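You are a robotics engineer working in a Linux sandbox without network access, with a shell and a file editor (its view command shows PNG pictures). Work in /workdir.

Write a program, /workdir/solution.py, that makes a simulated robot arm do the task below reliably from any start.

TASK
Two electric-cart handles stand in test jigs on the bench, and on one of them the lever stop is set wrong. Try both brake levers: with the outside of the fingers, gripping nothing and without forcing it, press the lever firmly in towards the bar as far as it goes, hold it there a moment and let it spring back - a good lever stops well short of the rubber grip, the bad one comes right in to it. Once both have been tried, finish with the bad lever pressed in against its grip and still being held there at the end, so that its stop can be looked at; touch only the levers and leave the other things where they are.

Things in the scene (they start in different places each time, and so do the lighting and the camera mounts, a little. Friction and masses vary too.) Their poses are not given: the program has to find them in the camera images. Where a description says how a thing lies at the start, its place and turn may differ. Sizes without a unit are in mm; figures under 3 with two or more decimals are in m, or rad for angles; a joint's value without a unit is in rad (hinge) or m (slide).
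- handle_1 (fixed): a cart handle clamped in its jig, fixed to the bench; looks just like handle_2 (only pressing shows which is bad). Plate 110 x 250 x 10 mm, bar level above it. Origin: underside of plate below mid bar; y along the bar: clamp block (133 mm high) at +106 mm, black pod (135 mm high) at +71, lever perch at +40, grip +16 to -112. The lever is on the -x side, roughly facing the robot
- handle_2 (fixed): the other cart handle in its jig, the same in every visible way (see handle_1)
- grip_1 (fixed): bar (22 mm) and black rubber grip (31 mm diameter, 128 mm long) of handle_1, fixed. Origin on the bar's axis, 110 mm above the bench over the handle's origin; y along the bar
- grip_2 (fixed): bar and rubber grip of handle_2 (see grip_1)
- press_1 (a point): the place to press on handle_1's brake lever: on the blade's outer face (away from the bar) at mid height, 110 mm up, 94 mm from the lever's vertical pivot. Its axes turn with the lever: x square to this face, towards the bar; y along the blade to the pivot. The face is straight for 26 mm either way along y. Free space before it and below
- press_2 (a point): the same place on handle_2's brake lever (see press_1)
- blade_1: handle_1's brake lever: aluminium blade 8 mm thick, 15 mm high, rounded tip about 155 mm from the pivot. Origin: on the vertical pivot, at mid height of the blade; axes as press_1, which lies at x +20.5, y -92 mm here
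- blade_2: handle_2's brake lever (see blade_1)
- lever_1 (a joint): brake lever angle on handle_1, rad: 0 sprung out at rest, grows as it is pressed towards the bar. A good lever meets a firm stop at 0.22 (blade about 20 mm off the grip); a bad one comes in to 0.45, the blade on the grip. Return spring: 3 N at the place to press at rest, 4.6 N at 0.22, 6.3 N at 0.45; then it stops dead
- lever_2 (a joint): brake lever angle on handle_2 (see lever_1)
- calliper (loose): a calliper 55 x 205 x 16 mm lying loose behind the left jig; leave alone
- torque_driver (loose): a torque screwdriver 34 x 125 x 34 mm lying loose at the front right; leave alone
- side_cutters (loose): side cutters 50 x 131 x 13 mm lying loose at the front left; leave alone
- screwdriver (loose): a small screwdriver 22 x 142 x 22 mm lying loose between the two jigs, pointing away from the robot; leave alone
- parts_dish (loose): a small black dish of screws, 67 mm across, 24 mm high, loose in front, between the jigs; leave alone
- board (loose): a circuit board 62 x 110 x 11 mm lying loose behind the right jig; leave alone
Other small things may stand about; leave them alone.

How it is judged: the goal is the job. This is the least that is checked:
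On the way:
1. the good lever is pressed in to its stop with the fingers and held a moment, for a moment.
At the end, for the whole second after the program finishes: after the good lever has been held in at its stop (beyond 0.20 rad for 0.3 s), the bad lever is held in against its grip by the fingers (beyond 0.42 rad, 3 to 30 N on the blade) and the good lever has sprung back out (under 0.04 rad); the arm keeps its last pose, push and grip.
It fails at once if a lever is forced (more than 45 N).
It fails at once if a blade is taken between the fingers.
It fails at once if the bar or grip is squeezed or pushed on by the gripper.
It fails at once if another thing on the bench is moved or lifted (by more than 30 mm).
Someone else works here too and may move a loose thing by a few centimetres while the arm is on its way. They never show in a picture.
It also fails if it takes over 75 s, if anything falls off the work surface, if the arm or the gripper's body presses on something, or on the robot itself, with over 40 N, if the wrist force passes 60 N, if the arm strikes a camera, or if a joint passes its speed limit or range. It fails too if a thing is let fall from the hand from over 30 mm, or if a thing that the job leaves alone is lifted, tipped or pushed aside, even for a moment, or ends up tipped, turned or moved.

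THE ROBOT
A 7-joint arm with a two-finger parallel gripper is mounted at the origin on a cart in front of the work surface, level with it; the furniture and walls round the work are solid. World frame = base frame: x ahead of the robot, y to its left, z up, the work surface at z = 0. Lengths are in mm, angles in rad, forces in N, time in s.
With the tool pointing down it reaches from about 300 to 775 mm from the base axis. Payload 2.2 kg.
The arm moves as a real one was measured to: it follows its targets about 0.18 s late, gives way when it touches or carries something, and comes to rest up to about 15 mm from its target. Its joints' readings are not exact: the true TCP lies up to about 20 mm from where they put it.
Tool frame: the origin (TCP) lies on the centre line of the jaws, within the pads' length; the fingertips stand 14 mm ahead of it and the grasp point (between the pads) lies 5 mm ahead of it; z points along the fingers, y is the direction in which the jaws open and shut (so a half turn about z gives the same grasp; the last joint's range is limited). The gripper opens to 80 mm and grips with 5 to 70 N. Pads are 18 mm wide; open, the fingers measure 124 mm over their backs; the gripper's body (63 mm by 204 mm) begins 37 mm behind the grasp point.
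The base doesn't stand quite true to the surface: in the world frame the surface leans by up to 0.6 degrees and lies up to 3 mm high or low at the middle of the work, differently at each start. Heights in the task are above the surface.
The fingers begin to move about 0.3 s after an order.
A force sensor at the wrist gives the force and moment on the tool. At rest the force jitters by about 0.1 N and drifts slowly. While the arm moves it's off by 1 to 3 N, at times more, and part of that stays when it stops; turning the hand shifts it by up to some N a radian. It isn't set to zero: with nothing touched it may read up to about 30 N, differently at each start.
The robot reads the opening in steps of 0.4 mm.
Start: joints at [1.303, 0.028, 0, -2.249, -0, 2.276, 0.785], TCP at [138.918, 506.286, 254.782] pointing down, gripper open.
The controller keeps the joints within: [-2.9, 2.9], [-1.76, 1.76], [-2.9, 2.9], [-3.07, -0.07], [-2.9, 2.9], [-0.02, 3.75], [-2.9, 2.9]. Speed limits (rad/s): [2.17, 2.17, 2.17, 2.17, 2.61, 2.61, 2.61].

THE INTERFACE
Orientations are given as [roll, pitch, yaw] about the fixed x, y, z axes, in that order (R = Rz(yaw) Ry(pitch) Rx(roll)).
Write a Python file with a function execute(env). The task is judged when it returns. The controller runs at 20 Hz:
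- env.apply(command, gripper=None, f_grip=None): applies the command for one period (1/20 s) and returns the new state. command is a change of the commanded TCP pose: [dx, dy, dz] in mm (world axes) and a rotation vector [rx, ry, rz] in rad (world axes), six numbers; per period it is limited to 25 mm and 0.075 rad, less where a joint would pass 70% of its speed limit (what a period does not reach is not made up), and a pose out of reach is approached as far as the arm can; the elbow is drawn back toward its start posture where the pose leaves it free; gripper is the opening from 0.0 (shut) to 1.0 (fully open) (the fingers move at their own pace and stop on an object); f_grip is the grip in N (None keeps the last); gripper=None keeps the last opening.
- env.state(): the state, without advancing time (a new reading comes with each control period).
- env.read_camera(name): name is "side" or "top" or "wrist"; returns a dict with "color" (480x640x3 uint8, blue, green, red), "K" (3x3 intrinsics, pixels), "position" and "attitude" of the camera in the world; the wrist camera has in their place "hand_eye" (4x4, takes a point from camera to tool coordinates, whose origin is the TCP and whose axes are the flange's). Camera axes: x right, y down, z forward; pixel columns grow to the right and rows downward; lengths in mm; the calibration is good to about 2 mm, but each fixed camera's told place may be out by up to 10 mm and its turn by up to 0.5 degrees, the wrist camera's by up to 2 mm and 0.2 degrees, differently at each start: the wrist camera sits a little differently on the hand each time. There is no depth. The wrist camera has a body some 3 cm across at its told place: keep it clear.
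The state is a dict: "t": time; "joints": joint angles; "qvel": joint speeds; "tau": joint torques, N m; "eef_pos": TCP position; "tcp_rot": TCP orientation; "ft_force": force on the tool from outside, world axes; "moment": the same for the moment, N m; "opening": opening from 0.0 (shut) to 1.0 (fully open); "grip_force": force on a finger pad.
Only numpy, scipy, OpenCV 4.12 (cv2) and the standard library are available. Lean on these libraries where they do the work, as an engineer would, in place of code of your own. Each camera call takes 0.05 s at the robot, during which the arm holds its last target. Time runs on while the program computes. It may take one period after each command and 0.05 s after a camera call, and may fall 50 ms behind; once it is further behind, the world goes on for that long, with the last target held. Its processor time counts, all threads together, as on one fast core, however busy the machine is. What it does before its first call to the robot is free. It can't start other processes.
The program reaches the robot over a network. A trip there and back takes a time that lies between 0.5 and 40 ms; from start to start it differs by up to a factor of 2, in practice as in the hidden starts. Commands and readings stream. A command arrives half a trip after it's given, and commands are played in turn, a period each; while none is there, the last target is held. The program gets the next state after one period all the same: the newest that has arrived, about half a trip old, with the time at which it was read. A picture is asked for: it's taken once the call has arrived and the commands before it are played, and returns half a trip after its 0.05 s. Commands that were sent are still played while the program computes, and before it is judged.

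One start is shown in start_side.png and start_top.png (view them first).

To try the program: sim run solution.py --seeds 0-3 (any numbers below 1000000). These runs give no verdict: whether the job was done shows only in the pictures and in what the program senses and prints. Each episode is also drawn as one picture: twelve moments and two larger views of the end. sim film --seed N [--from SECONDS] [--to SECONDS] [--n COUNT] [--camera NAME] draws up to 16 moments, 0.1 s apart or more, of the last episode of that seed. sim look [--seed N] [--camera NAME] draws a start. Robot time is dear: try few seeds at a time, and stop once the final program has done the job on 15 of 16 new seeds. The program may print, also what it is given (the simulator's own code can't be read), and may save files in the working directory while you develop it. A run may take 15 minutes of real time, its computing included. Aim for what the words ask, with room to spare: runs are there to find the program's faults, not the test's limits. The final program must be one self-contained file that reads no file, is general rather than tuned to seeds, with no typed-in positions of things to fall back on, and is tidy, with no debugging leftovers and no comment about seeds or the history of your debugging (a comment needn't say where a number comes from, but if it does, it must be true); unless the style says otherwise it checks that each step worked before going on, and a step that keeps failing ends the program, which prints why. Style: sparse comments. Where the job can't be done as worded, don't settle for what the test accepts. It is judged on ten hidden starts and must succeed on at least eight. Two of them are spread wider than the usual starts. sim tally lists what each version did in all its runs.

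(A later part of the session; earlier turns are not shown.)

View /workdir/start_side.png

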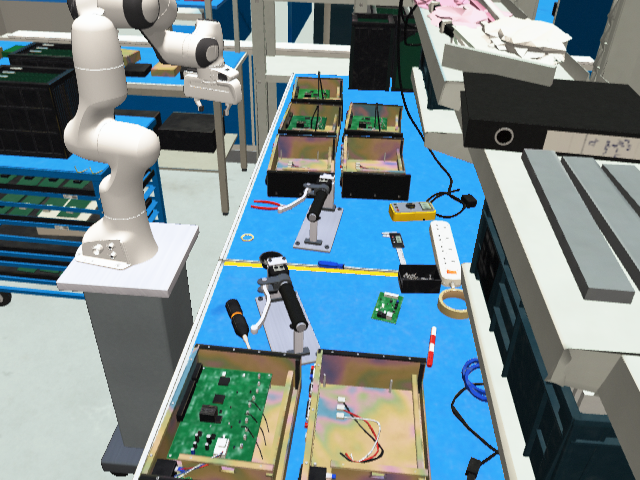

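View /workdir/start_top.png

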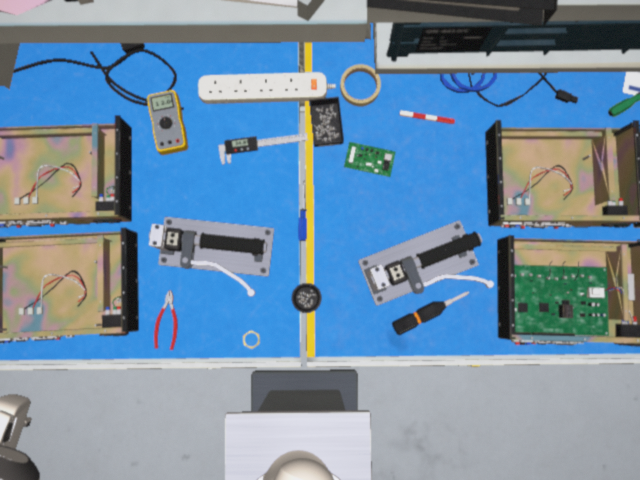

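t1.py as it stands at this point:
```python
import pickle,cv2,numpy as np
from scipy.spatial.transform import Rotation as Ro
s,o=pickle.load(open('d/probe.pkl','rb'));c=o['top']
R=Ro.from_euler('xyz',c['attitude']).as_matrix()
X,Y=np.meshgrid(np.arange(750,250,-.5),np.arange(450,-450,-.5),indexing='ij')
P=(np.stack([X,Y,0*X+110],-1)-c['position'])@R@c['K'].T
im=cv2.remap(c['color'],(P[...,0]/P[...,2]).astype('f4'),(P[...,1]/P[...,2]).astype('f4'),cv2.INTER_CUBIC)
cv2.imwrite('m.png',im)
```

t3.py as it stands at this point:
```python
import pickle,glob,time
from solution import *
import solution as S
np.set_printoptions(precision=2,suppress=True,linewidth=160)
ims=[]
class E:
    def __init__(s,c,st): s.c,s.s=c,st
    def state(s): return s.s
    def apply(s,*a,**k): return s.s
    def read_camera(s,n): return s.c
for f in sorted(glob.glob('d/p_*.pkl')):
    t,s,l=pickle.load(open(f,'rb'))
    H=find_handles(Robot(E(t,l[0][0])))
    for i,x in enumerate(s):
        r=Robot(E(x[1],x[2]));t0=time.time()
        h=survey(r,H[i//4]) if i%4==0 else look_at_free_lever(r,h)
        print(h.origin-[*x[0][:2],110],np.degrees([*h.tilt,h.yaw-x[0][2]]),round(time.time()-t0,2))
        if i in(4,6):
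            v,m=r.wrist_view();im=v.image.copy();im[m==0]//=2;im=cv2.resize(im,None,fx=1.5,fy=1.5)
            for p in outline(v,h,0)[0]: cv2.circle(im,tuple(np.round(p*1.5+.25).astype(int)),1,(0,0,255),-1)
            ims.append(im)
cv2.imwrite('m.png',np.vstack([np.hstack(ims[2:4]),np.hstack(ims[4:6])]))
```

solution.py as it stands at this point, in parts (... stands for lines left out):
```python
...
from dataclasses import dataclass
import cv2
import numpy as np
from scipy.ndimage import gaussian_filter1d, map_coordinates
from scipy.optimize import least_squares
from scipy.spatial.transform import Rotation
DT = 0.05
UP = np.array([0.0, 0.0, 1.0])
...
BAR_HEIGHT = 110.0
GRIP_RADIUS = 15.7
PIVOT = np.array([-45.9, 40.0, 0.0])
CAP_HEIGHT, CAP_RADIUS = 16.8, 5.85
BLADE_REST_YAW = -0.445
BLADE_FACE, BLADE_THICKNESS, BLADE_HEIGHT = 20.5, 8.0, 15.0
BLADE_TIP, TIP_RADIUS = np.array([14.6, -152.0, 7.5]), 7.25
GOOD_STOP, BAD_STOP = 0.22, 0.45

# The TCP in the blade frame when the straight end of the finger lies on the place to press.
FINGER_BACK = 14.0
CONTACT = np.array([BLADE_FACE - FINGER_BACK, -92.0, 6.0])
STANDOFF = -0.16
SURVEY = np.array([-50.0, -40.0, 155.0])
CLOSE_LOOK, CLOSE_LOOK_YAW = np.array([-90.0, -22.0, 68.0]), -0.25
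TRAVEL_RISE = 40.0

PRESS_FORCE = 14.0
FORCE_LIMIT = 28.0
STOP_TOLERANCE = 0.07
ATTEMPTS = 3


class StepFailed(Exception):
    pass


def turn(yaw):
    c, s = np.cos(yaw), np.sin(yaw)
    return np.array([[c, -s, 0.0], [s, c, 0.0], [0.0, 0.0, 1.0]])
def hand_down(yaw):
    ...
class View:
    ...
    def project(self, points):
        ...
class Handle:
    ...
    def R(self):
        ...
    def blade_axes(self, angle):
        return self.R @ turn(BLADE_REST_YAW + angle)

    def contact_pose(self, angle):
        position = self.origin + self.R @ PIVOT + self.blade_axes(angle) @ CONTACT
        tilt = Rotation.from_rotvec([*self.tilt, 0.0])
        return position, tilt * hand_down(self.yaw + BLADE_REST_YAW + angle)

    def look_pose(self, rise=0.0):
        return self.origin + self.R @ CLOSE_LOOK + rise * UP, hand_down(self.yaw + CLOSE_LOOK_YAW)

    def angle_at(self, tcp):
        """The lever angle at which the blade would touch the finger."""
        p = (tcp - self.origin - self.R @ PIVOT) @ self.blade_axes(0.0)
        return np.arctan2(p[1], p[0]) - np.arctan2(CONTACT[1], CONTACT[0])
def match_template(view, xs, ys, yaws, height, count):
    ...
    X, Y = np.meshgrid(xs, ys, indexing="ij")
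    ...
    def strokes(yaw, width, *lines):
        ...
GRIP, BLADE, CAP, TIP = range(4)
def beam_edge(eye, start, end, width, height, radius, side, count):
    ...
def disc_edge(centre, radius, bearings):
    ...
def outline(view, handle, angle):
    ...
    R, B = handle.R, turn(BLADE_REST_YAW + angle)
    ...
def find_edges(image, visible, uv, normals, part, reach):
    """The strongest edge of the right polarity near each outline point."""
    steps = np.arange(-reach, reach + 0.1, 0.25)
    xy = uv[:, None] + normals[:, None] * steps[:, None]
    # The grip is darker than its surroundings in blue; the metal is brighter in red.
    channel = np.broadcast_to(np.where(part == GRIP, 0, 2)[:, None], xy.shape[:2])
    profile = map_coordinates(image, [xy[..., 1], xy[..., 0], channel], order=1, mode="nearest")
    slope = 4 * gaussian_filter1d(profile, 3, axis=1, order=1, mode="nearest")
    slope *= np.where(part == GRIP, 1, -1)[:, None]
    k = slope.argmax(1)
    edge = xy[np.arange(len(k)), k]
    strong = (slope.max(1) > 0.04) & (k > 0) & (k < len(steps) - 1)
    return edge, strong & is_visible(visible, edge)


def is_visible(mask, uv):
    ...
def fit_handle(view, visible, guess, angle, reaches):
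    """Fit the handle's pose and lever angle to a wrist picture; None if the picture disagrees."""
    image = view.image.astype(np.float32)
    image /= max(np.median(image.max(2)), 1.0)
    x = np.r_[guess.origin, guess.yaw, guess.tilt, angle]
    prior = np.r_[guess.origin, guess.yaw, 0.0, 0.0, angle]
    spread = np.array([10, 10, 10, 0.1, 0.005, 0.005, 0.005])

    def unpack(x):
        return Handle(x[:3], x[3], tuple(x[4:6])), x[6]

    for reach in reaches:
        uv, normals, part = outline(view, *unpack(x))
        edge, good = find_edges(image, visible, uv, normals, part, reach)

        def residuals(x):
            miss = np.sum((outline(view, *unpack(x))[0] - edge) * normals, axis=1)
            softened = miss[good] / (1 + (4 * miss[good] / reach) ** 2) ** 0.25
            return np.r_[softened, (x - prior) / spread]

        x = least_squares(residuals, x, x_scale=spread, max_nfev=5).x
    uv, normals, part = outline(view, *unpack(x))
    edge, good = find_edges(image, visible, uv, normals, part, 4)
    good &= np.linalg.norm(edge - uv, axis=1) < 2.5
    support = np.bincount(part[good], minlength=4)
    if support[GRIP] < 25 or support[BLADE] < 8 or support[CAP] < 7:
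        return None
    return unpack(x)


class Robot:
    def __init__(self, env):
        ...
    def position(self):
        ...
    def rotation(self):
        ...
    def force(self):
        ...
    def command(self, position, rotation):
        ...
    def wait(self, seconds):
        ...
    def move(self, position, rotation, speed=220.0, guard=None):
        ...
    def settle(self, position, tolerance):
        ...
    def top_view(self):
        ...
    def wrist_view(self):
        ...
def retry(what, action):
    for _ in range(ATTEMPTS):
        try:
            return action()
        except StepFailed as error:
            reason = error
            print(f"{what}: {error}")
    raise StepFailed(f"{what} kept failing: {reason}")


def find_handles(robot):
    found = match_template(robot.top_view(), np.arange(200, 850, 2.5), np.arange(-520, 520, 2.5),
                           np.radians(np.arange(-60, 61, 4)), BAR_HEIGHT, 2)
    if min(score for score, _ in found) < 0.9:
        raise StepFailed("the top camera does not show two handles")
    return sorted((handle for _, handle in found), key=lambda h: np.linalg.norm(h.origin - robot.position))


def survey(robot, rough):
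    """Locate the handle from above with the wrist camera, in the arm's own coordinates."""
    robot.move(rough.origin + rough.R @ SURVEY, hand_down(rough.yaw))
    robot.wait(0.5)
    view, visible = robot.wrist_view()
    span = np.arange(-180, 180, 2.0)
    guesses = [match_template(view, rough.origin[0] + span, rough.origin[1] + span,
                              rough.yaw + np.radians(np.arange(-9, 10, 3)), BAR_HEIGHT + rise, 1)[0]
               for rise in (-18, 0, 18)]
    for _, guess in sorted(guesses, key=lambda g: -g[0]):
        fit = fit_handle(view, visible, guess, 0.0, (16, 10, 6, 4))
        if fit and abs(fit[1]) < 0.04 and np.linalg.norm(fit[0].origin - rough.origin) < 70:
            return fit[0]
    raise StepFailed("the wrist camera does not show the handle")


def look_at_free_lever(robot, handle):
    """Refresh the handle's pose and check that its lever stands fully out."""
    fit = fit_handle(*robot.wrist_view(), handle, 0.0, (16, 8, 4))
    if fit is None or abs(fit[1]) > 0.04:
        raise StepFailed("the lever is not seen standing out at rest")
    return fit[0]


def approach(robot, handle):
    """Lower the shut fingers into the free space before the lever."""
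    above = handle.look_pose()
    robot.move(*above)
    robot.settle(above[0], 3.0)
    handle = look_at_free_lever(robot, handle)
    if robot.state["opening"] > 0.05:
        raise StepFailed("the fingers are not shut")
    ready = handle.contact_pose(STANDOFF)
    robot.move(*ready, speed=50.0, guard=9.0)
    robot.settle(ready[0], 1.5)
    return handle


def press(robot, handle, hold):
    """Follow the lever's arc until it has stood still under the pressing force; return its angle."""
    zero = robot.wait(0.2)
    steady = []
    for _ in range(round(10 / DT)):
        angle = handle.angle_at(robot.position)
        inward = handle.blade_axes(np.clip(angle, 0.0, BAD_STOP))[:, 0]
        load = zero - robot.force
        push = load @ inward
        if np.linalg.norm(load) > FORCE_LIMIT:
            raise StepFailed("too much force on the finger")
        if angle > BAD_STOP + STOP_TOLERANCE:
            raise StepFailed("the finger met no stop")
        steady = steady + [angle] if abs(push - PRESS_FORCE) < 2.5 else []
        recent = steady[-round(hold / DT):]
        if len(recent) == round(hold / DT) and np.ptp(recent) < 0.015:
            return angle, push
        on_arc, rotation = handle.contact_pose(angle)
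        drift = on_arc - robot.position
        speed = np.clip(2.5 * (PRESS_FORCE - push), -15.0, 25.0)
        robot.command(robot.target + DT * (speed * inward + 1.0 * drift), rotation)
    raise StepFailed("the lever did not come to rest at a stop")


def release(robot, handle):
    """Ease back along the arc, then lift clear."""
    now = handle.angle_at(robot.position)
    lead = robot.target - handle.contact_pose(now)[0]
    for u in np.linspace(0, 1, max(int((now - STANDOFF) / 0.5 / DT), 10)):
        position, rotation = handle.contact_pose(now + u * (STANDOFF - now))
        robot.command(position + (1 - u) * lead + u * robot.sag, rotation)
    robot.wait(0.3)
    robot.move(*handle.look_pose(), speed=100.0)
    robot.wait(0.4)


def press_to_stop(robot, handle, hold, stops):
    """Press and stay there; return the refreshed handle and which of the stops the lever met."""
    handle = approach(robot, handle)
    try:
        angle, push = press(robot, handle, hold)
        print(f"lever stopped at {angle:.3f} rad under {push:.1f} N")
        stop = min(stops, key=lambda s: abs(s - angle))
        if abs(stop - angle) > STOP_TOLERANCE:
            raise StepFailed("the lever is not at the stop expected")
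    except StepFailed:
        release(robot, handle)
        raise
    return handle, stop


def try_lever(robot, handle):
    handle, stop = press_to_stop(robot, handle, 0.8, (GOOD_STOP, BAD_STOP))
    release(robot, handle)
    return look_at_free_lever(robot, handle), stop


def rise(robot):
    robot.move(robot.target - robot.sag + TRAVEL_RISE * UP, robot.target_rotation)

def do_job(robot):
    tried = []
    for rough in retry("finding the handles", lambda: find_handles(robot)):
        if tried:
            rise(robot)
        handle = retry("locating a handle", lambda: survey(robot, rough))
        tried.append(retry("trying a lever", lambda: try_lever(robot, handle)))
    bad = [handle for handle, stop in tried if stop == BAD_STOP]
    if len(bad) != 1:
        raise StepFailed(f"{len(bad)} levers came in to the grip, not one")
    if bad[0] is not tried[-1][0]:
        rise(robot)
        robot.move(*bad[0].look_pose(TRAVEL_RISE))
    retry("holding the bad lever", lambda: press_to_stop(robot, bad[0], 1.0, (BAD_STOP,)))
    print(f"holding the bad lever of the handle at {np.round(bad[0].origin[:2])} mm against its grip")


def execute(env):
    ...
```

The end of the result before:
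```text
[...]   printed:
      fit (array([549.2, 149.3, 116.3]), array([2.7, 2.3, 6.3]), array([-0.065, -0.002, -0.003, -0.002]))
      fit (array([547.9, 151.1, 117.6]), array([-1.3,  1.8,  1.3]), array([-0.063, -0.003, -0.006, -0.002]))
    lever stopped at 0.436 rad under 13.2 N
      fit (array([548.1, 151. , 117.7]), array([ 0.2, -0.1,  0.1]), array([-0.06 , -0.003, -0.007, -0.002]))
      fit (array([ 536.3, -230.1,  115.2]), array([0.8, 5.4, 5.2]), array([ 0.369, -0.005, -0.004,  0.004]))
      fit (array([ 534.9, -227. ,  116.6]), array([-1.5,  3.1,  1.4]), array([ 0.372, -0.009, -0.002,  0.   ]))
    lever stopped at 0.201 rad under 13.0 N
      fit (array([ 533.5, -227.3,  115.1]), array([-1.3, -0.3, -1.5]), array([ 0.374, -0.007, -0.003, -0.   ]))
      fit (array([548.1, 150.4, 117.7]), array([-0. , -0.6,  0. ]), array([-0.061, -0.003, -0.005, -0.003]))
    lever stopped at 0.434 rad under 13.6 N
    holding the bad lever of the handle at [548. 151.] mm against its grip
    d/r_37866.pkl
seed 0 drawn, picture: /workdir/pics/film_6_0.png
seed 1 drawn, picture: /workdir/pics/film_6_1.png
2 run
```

```bash
cd /workdir; cat > t4.py <<'E'
import pickle,sys
from solution import *
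np.set_printoptions(precision=1,suppress=True,linewidth=160)
ims=[]
for f in sys.argv[1:]:
    log,shots,marks=pickle.load(open(f,'rb'))
    tg=np.cumsum([c[:3] for c,_ in log],0)+log[0][1]['eef_pos']
    for i,j,o,y,t in marks[:2]:
        h=Handle(o,y,t);z=np.mean([l[1]['ft_force'] for l in log[i:i+4]],0);print()
        for k in range(i,j+30,4):
            s=log[k][1];a=h.angle_at(s['eef_pos']);B=h.blade_axes(a);p,r=h.contact_pose(a)
            print('%.2f %.3f'%(s['t'],a),'F',(z-s['ft_force'])@B,'off',(s['eef_pos']-p)@B,'lead',(tg[k]-s['eef_pos'])@B,'rot',np.degrees((Rotation.from_euler('xyz',s['tcp_rot'])*r.inv()).as_rotvec()@B),s['opening'],round(s['grip_force'],1))
    ts=[log[j-1][1]['t'] for _,j,*_ in marks]
    ims.append(np.hstack([min(shots,key=lambda s:abs(s[2]['t']-t))[1]['color'] for t in ts]))
cv2.imwrite('m.png',np.vstack(ims))
E
python3 t4.py d/r_37256.pkl d/r_37866.pkl | head -75
```

View /workdir/m.png

View /workdir/pics/film_6_0.png

```text

8.53 -0.161 F [ 0.1 -0.1 -0.1] off [-0.   0.1 -0.1] lead [-0.8  6.3 -1.8] rot [-0.1 -0.5  1.2] 0.004608695652173913 0.0
8.73 -0.161 F [-0.1 -0.1 -0.1] off [-0.   0.2 -0.2] lead [ 0.5  6.4 -1.7] rot [-0.1 -0.5  1.2] 0.004608695652173913 0.0
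8.93 -0.146 F [ 0.5  0.6 -0.2] off [-0.   0.4 -0.1] lead [ 4.2  6.8 -1.8] rot [-0.1 -0.5  0.2] 0.004608695652173913 0.0
9.13 -0.103 F [-0.2  0.  -0.2] off [-0.1  0.8  0.1] lead [ 5.6  6.3 -1.9] rot [-0.  -0.5 -2.7] 0.004608695652173913 0.0
9.33 -0.062 F [-0.1 -0.5  0.3] off [-0.1  1.3 -0. ] lead [ 7.1  5.5 -1.8] rot [ 0.  -0.5 -3.8] 0.004608695652173913 0.0
9.53 -0.042 F [ 2.8  2.2 -1.5] off [-0.1  1.2 -0.2] lead [10.4  5.4 -1.6] rot [ 0.  -0.5 -2.8] 0.004608695652173913 1.6
9.73 -0.018 F [ 3.6  0.5 -0.5] off [-0.1  0.8 -0.2] lead [13.3  5.2 -1.6] rot [ 0.  -0.5 -2.6] 0.004608695652173913 1.8
9.93 0.023 F [ 4.8  0.2 -0.6] off [-0.1  1.  -0.2] lead [14.8  4.  -1.6] rot [ 0.1 -0.5 -3.4] 0.004608695652173913 2.0
10.13 0.068 F [ 4.7 -1.2 -0. ] off [-0.1  1.  -0.2] lead [15.3  2.8 -1.5] rot [ 0.1 -0.5 -3.9] 0.004608695652173913 2.3
10.33 0.109 F [ 5.  -0.8 -0.5] off [-0.1  0.9 -0.2] lead [16.1  1.8 -1.4] rot [ 0.2 -0.5 -3.7] 0.004608695652173913 2.4
10.53 0.147 F [ 5.6 -1.  -1. ] off [-0.1  0.7 -0.2] lead [16.9  0.9 -1.4] rot [ 0.2 -0.6 -3.5] 0.004608695652173913 2.6
10.73 0.183 F [ 8.5 -1.1 -1.9] off [-0.   0.6 -0.2] lead [17.9  0.  -1.4] rot [ 0.2 -0.5 -3.3] 0.004608695652173913 4.6
10.93 0.186 F [ 9.1 -0.3 -1.6] off [-0.   0.  -0.2] lead [20.3  0.5 -1.3] rot [-0.1 -0.3 -1.4] 0.004608695652173913 4.4
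11.13 0.187 F [10.3 -0.1 -1.9] off [ 0.  -0.2 -0.2] lead [22.5  0.7 -1.3] rot [-0.2 -0.2 -0.7] 0.004608695652173913 4.9
11.33 0.188 F [11.5  0.1 -1.9] off [ 0.  -0.3 -0.1] lead [24.   0.8 -1.3] rot [-0.3 -0.2 -0.4] 0.004608695652173913 5.4
11.53 0.189 F [12.1  0.1 -2.3] off [ 0.  -0.4 -0.1] lead [25.   0.9 -1.3] rot [-0.4 -0.1 -0.4] 0.004608695652173913 5.7
11.73 0.189 F [12.3  0.  -2.4] off [ 0.  -0.4 -0.1] lead [25.9  1.  -1.3] rot [-0.4 -0.  -0.3] 0.004608695652173913 5.9
11.93 0.189 F [12.6 -0.  -2.5] off [ 0.  -0.4 -0.1] lead [26.5  1.1 -1.3] rot [-0.5 -0.  -0.3] 0.004608695652173913 6.2
12.20 0.190 F [13.   0.1 -2.6] off [ 0.  -0.4 -0.1] lead [27.   1.1 -1.3] rot [-0.5  0.  -0.2] 0.004608695652173913 6.4
12.40 0.187 F [10.7  0.1 -1.8] off [ 0.  -0.3 -0.1] lead [ 7.9  2.7 -1.4] rot [-0.5  0.1 -0.6] 0.004608695652173913 4.8
12.60 0.165 F [ 4.4  2.2 -3.1] off [-0.1  1.3 -0.1] lead [-9.2  4.  -1.6] rot [-0.5  0.1 -4.3] 0.004608695652173913 2.2
12.80 0.056 F [ 3.3  2.3 -2. ] off [-0.3  4.6 -1.7] lead [-19.    2.5  -0.2] rot [-0.7  0.1 -4.7] 0.004608695652173913 1.7
13.00 -0.120 F [ 0.2 -0.1 -0.2] off [-0.6  8.7 -3.2] lead [-3.7 -2.6  1.3] rot [-0.8  0.   0.3] 0.004608695652173913 0.0
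13.20 -0.136 F [-0.3 -0.  -0.2] off [-0.7  9.8 -2.9] lead [-2.6 -2.5  5.2] rot [-0.7 -0.  -0. ] 0.004608695652173913 0.0
13.40 -0.145 F [-0.1 -0.1  1. ] off [-0.8 10.9 -0.8] lead [-5.   3.4 29.9] rot [-0.4 -0.1  1.3] 0.004608695652173913 0.0
13.60 -0.197 F [0.9 0.  1.9] off [-1.2 16.4 19.9] lead [-4.   4.8 36.1] rot [-0.2 -0.1 11.6] 0.004608695652173913 0.0

22.04 -0.146 F [ 0.1  0.  -0.1] off [-0.   0.3 -1.1] lead [ 6.5 -3.1 -2.4] rot [ 0.5 -0.1 -0.3] 0.004608695652173913 0.0
22.24 -0.144 F [0.1 0.  0.1] off [-0.   0.3 -1.1] lead [ 7.5 -2.9 -2.4] rot [ 0.5 -0.1 -0.4] 0.004608695652173913 0.0
22.44 -0.125 F [ 0.3 -0.2  0.2] off [-0.   0.7 -0.7] lead [10.7 -3.  -2.5] rot [ 0.4 -0.2 -1.2] 0.004608695652173913 0.0
22.64 -0.070 F [0.5 0.7 0.1] off [-0.1  1.2 -0.2] lead [10.5 -4.2 -2.9] rot [ 0.2 -0.5 -3.8] 0.004608695652173913 0.0
22.84 -0.043 F [ 3.2 -0.2 -0.8] off [-0.1  1.  -0.3] lead [13.  -4.5 -2.8] rot [-0.  -0.3 -3.6] 0.004608695652173913 1.7
23.04 -0.016 F [ 4.2  0.6 -1.3] off [-0.1  0.8 -0.3] lead [15.3 -4.9 -2.7] rot [ 0.  -0.1 -3.5] 0.004608695652173913 2.0
23.24 0.029 F [ 5.  -0.4 -1.7] off [-0.1  1.1 -0.3] lead [15.7 -6.3 -2.7] rot [ 0.   0.1 -4.5] 0.004608695652173913 2.3
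23.44 0.074 F [ 5.4 -1.4 -1.6] off [-0.1  1.  -0.2] lead [15.9 -7.5 -2.7] rot [ 0.1  0.2 -4.7] 0.004608695652173913 2.5
23.64 0.115 F [ 6.1 -1.4 -1.4] off [-0.1  0.9 -0.2] lead [16.4 -8.5 -2.7] rot [ 0.1  0.3 -4.5] 0.004608695652173913 2.7
23.84 0.155 F [ 5.6 -2.1 -1.8] off [-0.1  0.8 -0.2] lead [16.3 -9.5 -2.7] rot [ 0.2  0.4 -4.4] 0.004608695652173913 2.9
24.04 0.191 F [ 6.9 -2.8 -1.5] off [-0.   0.6 -0.2] lead [ 16.6 -10.3  -2.6] rot [ 0.3  0.5 -4.1] 0.004608695652173913 3.1
24.24 0.227 F [ 6.1 -2.9 -2.3] off [-0.   0.5 -0.1] lead [ 16.6 -11.2  -2.6] rot [ 0.3  0.6 -4. ] 0.004608695652173913 3.3
24.44 0.259 F [ 8.2 -2.7 -2.6] off [-0.   0.4 -0.1] lead [ 16.7 -11.9  -2.6] rot [ 0.4  0.7 -3.8] 0.004608695652173913 3.5
24.64 0.289 F [ 8.1 -4.2 -2.7] off [-0.   0.3 -0.1] lead [ 16.6 -12.6  -2.6] rot [ 0.5  0.8 -3.6] 0.004608695652173913 3.7
24.84 0.315 F [ 7.7 -4.  -2.2] off [-0.   0.2 -0.1] lead [ 16.5 -13.2  -2.6] rot [ 0.5  0.9 -3.3] 0.004608695652173913 3.8
25.04 0.339 F [ 8.6 -4.1 -2.1] off [-0.   0.1 -0.1] lead [ 16.9 -13.6  -2.6] rot [ 0.6  1.  -3.1] 0.004608695652173913 4.0
25.24 0.362 F [ 8.8 -3.9 -2.9] off [-0.  0. -0.] lead [ 17.  -14.1  -2.7] rot [ 0.7  1.  -3.1] 0.004608695652173913 4.1
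25.44 0.384 F [ 9.1 -5.4 -2.7] off [ 0. -0. -0.] lead [ 17.1 -14.6  -2.7] rot [ 0.8  1.1 -2.9] 0.004608695652173913 4.2
25.64 0.404 F [ 9.7 -5.7 -3. ] off [ 0.  -0.1 -0. ] lead [ 17.5 -15.   -2.7] rot [ 0.9  1.1 -2.8] 0.004608695652173913 4.4
25.84 0.408 F [11.3 -5.5 -3.8] off [ 0.  -0.4  0. ] lead [ 18.7 -14.8  -2.7] rot [ 1.   1.3 -1.9] 0.004608695652173913 5.3
26.04 0.409 F [12.3 -5.3 -4.3] off [ 0.  -0.4  0.1] lead [ 19.7 -14.6  -2.8] rot [ 1.1  1.5 -1.5] 0.004608695652173913 5.7
26.24 0.409 F [12.8 -5.3 -4.1] off [ 0.  -0.5  0.1] lead [ 20.5 -14.5  -2.8] rot [ 1.2  1.6 -1.4] 0.004608695652173913 6.0
26.44 0.409 F [13.1 -5.4 -4.1] off [ 0.  -0.6  0.1] lead [ 21.  -14.3  -2.9] rot [ 1.2  1.7 -1.4] 0.004608695652173913 6.1
26.64 0.409 F [13.3 -5.5 -4. ] off [ 0.  -0.6  0.1] lead [ 21.4 -14.2  -2.9] rot [ 1.2  1.7 -1.3] 0.004608695652173913 6.2
26.90 0.408 F [12.2 -7.  -4. ] off [ 0.  -0.7  0.1] lead [ 11.7 -13.1  -3. ] rot [ 1.2  1.7 -1.3] 0.004608695652173913 5.6
27.10 0.392 F [ 7.8 -7.  -4.5] off [ 0.1 -1.9 -0.2] lead [ 0.2 -9.5 -2.8] rot [ 1.1  1.9 -3. ] 0.004608695652173913 4.4
27.30 0.328 F [ 7.1 -5.  -4.2] off [ 0.4 -5.4 -1.7] lead [-6.6 -3.2 -1.4] rot [ 1.   2.  -4.8] 0.004608695652173913 4.0
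27.50 0.237 F [ 6.  -4.6 -5.9] off [ 0.4 -5.7 -2.1] lead [-10.7  -0.3  -1.1] rot [ 0.6  1.7 -5.7] 0.004608695652173913 3.4
27.70 0.130 F [ 4.9 -2.3 -4.1] off [ 0.4 -5.4 -2.3] lead [-13.6   1.4  -1.2] rot [ 0.3  1.4 -5.8] 0.004608695652173913 2.8
27.90 0.018 F [ 2.7 -0.1 -3.5] off [ 0.4 -5.3 -2.3] lead [-9.6  1.6 -1.2] rot [-0.   1.1 -5.6] 0.004608695652173913 2.2
28.10 -0.045 F [ 2.7 -0.1 -3.4] off [ 0.4 -5.5 -2.3] lead [-3.6  1.8 -1.2] rot [-0.2  0.9 -4.7] 0.004608695652173913 1.9

8.68 -0.161 F [-0.  0.  0.] off [-0.   0.1 -0.1] lead [ 2.5  5.5 -2.1] rot [-0.2 -0.4  1.2] 0.004608695652173913 0.0
8.88 -0.161 F [ 0.1  0.1 -0.2] off [-0.   0.3 -0.3] lead [ 3.7  5.5 -2. ] rot [-0.2 -0.3  1.1] 0.004608695652173913 0.0
9.08 -0.145 F [-0.5  0.1  0.1] off [-0.   0.5 -0. ] lead [ 7.3  5.8 -2.2] rot [-0.2 -0.4  0.1] 0.004608695652173913 0.0
9.28 -0.099 F [ 0.  -0.4  0.1] off [-0.1  1.3  0.2] lead [ 8.4  4.9 -2.4] rot [-0.  -0.5 -2.8] 0.004608695652173913 0.0
9.48 -0.055 F [-0.1 -0.2  0.3] off [-0.2  2.5 -0. ] lead [ 9.7  3.  -2.2] rot [ 0.1 -0.6 -4.2] 0.004608695652173913 0.0
9.68 -0.020 F [ 2.4  1.3 -2.5] off [-0.2  2.3 -0.4] lead [11.7  2.3 -1.8] rot [ 0.1 -0.5 -3.8] 0.004608695652173913 1.8
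9.88 -0.003 F [ 3.5  0.5 -1. ] off [-0.1  1.7 -0.3] lead [15.1  2.2 -1.9] rot [ 0.1 -0.4 -2.7] 0.004608695652173913 1.9
10.08 0.037 F [ 3.  -0.5 -1.2] off [-0.1  1.8 -0.2] lead [16.6  0.8 -1.9] rot [ 0.1 -0.4 -3.7] 0.004608695652173913 2.1
10.28 0.082 F [ 3.4 -0.5 -1.4] off [-0.1  1.7 -0.2] lead [17.6 -0.6 -1.8] rot [ 0.  -0.3 -4.2] 0.004608695652173913 2.3
10.48 0.126 F [ 3.8 -1.4 -1.6] off [-0.1  1.5 -0.2] lead [18.5 -1.8 -1.8] rot [ 0.  -0.2 -4.3] 0.004608695652173913 2.6
10.68 0.170 F [ 5.1 -0.8 -1.5] off [-0.1  1.3 -0.2] lead [19.2 -3.  -1.8] rot [ 0.1 -0.2 -4.2] 0.004608695652173913 2.8
10.88 0.211 F [ 5.2 -1.8 -1.2] off [-0.1  1.1 -0.2] lead [19.7 -4.1 -1.7] rot [ 0.1 -0.1 -4. ] 0.004608695652173913 3.0
11.08 0.249 F [ 6.2 -2.  -2.2] off [-0.1  0.8 -0.2] lead [20.3 -5.  -1.7] rot [ 0.1  0.  -3.9] 0.004608695652173913 3.2
11.28 0.286 F [ 5.9 -2.6 -1.7] off [-0.   0.7 -0.2] lead [20.7 -6.  -1.7] rot [ 0.1  0.1 -3.8] 0.004608695652173913 3.3
11.48 0.322 F [ 6.  -2.7 -1.5] off [-0.   0.4 -0.2] lead [21.3 -6.9 -1.7] rot [ 0.1  0.2 -3.6] 0.004608695652173913 3.5
```

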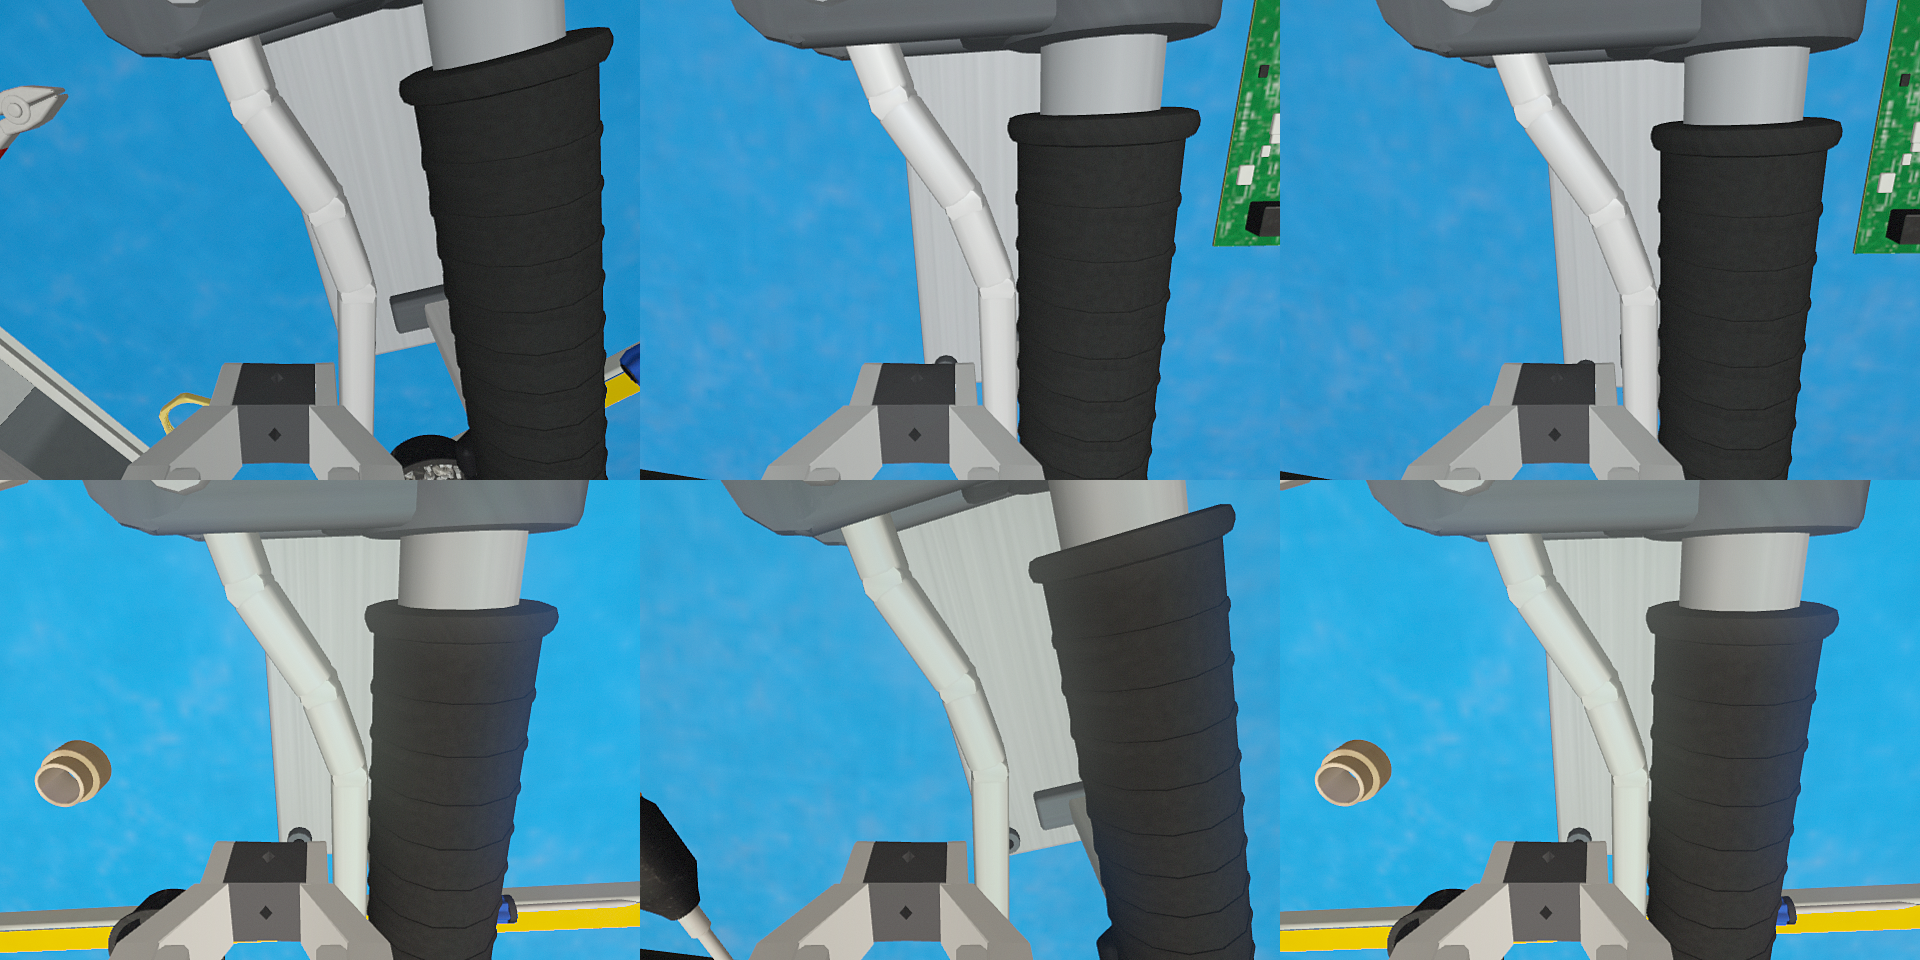

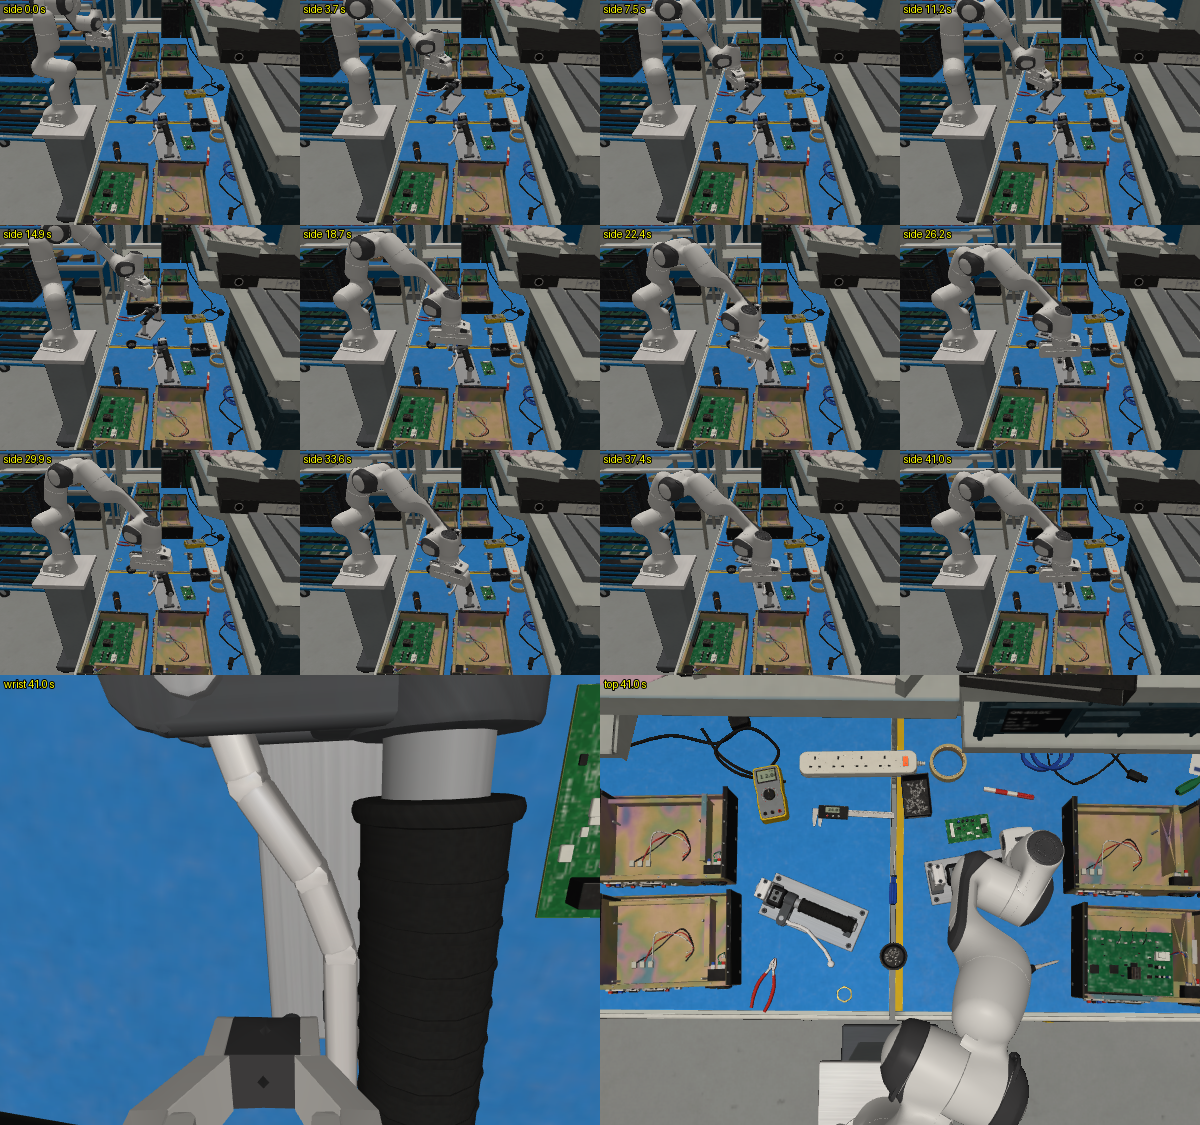

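```bash
cd /workdir; python3 - <<'E'
s=open('solution.py').read()
def rep(a,b):
    global s
    assert a in s,a
    s=s.replace(a,b)
rep("FINGER_BACK = 14.0","FINGER_BACK = 16.0")
rep("STOP_TOLERANCE = 0.07\nATTEMPTS = 3\n","STOP_TOLERANCE = 0.07\n\n# Each new attempt looks from a slightly different place, to escape glare and clutter.\nVIEW_SHIFTS = np.array([[0.0, 0.0, 0.0], [22.0, 5.0, 20.0], [-15.0, -5.0, 35.0]])\n")
rep('''    def look_pose(self, rise=0.0):
        return self.origin + self.R @ CLOSE_LOOK + rise * UP,''','''    def look_pose(self, shift=0.0):
        return self.origin + self.R @ (CLOSE_LOOK + shift),''')
rep("look_pose(TRAVEL_RISE)","look_pose(TRAVEL_RISE * UP)")
rep('''    # The grip is darker than its surroundings in blue; the metal is brighter in red.
    channel = np.broadcast_to(np.where(part == GRIP, 0, 2)[:, None], xy.shape[:2])
''','''    channel = np.broadcast_to(np.where(part == GRIP, 0, 1)[:, None], xy.shape[:2])
''')
rep('''    image = view.image.astype(np.float32)
    image /= max(np.median(image.max(2)), 1.0)
''','''    # The grip stands out in the brightest colour channel, bare metal in the dimmest.
    image = np.dstack([view.image.max(2), view.image.min(2)]).astype(np.float32)
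    image /= max(np.median(image[..., 0]), 1.0)
''')
rep("support[CAP] < 7","support[CAP] + support[TIP] < 7")
rep('''    for _ in range(ATTEMPTS):
        try:
            return action()''','''    for shift in VIEW_SHIFTS:
        try:
            return action(shift)''')
rep("def survey(robot, rough):","def survey(robot, rough, shift):")
rep("rough.R @ SURVEY","rough.R @ (SURVEY + shift)")
rep("def approach(robot, handle):","def approach(robot, handle, shift):")
rep('''    above = handle.look_pose()
''','''    above = handle.look_pose(shift)
''')
rep('''    ready = handle.contact_pose(STANDOFF)
''','''    if shift.any():
        robot.move(*handle.look_pose())
    ready = handle.contact_pose(STANDOFF)
''')
rep("def press_to_stop(robot, handle, hold, stops):","def press_to_stop(robot, handle, shift, stops):")
rep("approach(robot, handle)\n","approach(robot, handle, shift)\n")
rep("press(robot, handle, hold)\n","press(robot, handle)\n")
rep("def press(robot, handle, hold):","def press(robot, handle):")
rep('''        recent = steady[-round(hold / DT):]
        if len(recent) == round(hold / DT) and np.ptp(recent) < 0.015:''','''        if len(steady) >= HOLD_PERIODS and np.ptp(steady[-HOLD_PERIODS:]) < 0.015:''')
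rep("FORCE_LIMIT = 28.0\n","FORCE_LIMIT = 28.0\nHOLD_PERIODS = 20\n")
rep('''def try_lever(robot, handle):
    handle, stop = press_to_stop(robot, handle, 0.8, (GOOD_STOP, BAD_STOP))
    release(robot, handle)
''','''def try_lever(robot, handle, shift):
    handle, stop = press_to_stop(robot, handle, shift, (GOOD_STOP, BAD_STOP))
    release(robot, handle)
    robot.move(*handle.look_pose(shift))
''')
rep('''    robot.move(*handle.look_pose(), speed=100.0)
    robot.wait(0.4)
''','''    robot.move(*handle.look_pose(), speed=100.0)
''')
rep('''    robot.move(*handle.look_pose(shift))
    return''','''    robot.move(*handle.look_pose(shift))
    robot.wait(0.4)
    return''')
rep("/ 0.5 / DT), 10)","/ 0.35 / DT), 10)")
rep("lambda: find_handles(robot)","lambda _: find_handles(robot)")
rep("lambda: survey(robot, rough)","lambda shift: survey(robot, rough, shift)")
rep("lambda: try_lever(robot, handle)","lambda shift: try_lever(robot, handle, shift)")
rep("lambda: press_to_stop(robot, bad[0], 1.0, (BAD_STOP,))","lambda shift: press_to_stop(robot, bad[0], shift, (BAD_STOP,))")
open('solution.py','w').write(s)
E
sed -i 's/,hold)/)/g' rec.py; sed -i 's/survey(r,H\[i\/\/4\])/survey(r,H[i\/\/4],0)/' t3.py; OMP_NUM_THREADS=1 python3 t3.py | awk 'NR%4==3'
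for s in $(seq 100 139); do sim look --seed $s --camera top | awk '{print $2}'; done > looks.txt
cat > t5.py <<'E'
import pickle
from solution import *
c=pickle.load(open('d/probe.pkl','rb'))[1]['top'];R=Rotation.from_euler('xyz',c['attitude']).as_matrix()
ims=[]
for f in open('looks.txt').read().split():
    im=cv2.imread(f);v=View(im,c['K'],R,c['position'])
    F=match_template(v,np.arange(200,850,2.5),np.arange(-520,520,2.5),np.radians(np.arange(-60,61,4)),110,3)
    print([round(float(s),2) for s,_ in F],[(*h.origin[:2].astype(int).tolist(),round(np.degrees(h.yaw))) for _,h in F[:2]])
    for _,h in F[:2]:
        for p in outline(v,h,0)[0]: cv2.circle(im,tuple(np.round(p).astype(int)),0,(0,0,255),-1)
    ims.append(im[130:350,130:520])
cv2.imwrite('m.png',np.vstack([np.hstack(ims[i:i+5]) for i in range(0,40,5)]))
E
python3 t5.py
```

View /workdir/m.png

```text
[ 0.11 -4.08  8.31] [-0.03 -0.69  1.7 ] 0.07
[ 1.31 -9.27  5.52] [-0.04 -0.63  0.42] 0.07
[ 1.78  1.03 10.8 ] [-0.08 -0.54  3.26] 0.07
[-3.52 -2.22  8.86] [ 0.03 -0.34  3.9 ] 0.06
[16.25 -9.81  6.3 ] [ 0.08 -0.23  1.58] 0.07
[  5.66 -16.02   4.62] [-0.05  0.11  4.12] 0.07
[0.99, 0.99, 0.54] [(510, -210, 16), (502, 185, -24)]
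[1.5, 1.4, 0.66] [(510, 172, -8), (457, -255, 0)]
[1.3, 1.27, 0.64] [(545, 170, -8), (542, -245, 4)]
[1.49, 1.44, 0.78] [(500, 195, 8), (497, -165, 16)]
[1.5, 1.48, 0.71] [(635, 190, -16), (462, -225, -4)]
[1.41, 1.36, 0.75] [(602, 207, 4), (507, -275, 4)]
[1.47, 1.41, 0.61] [(607, 212, -20), (502, -242, 4)]
[1.44, 1.4, 0.75] [(515, 180, 12), (462, -242, 20)]
[1.47, 1.46, 0.7] [(660, 202, -8), (550, -212, 16)]
[1.49, 1.43, 0.74] [(552, 182, 0), (492, -192, -8)]
[1.46, 1.43, 0.7] [(522, 167, 8), (445, -197, -4)]
[1.5, 1.45, 0.85] [(482, 155, 8), (590, -272, 20)]
[1.43, 1.37, 0.7] [(587, 185, -24), (510, -192, -12)]
[1.39, 1.38, 0.59] [(582, -157, -16), (540, 212, 4)]
[1.38, 1.38, 0.68] [(540, -277, 8), (620, 150, 0)]
[1.48, 1.46, 0.6] [(632, 155, -4), (517, -245, 12)]
[1.15, 0.93, 0.64] [(650, 212, 20), (467, -180, 0)]
[1.43, 1.39, 0.68] [(575, 180, -8), (567, -210, -8)]
[1.38, 1.36, 0.61] [(532, -202, -16), (597, 190, 20)]
[1.46, 1.42, 0.86] [(587, 225, -16), (497, -197, -20)]
[1.44, 1.37, 0.83] [(625, 242, 8), (517, -242, -4)]
[1.28, 1.27, 0.64] [(470, -257, -8), (542, 175, 4)]
[1.09, 0.94, 0.51] [(505, 202, -12), (550, -197, -20)]
[1.46, 1.34, 0.76] [(582, 172, -12), (642, -170, -16)]
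[1.44, 1.38, 0.69] [(577, 147, 4), (457, -255, 12)]
[1.06, 1.0, 0.55] [(647, 197, -16), (442, -272, 16)]
[1.41, 1.37, 0.77] [(592, 200, -8), (652, -245, 12)]
[1.35, 1.27, 0.62] [(590, 165, 20), (665, -227, 12)]
[1.49, 1.4, 0.73] [(547, 212, 12), (650, -172, -16)]
[1.43, 1.36, 0.88] [(585, 180, -8), (540, -252, 16)]
[1.42, 1.32, 0.64] [(555, 190, 0), (597, -245, -4)]
[1.43, 1.3, 0.7] [(627, 182, -16), (647, -172, 4)]
[1.47, 1.47, 0.71] [(545, -182, 16), (620, 202, 20)]
[1.39, 1.0, 0.69] [(532, -255, 16), (612, 172, 4)]
[1.49, 1.44, 0.68] [(587, 152, 8), (440, -277, 12)]
[1.42, 1.29, 0.69] [(595, -170, 0), (595, 202, 20)]
[1.41, 1.4, 0.66] [(617, 172, -8), (517, -260, -16)]
[1.47, 1.35, 0.65] [(525, 205, 8), (652, -202, -8)]
[0.96, 0.92, 0.6] [(572, -202, -16), (597, 197, 20)]
[1.45, 1.38, 0.76] [(565, -222, 16), (485, 190, -16)]
```

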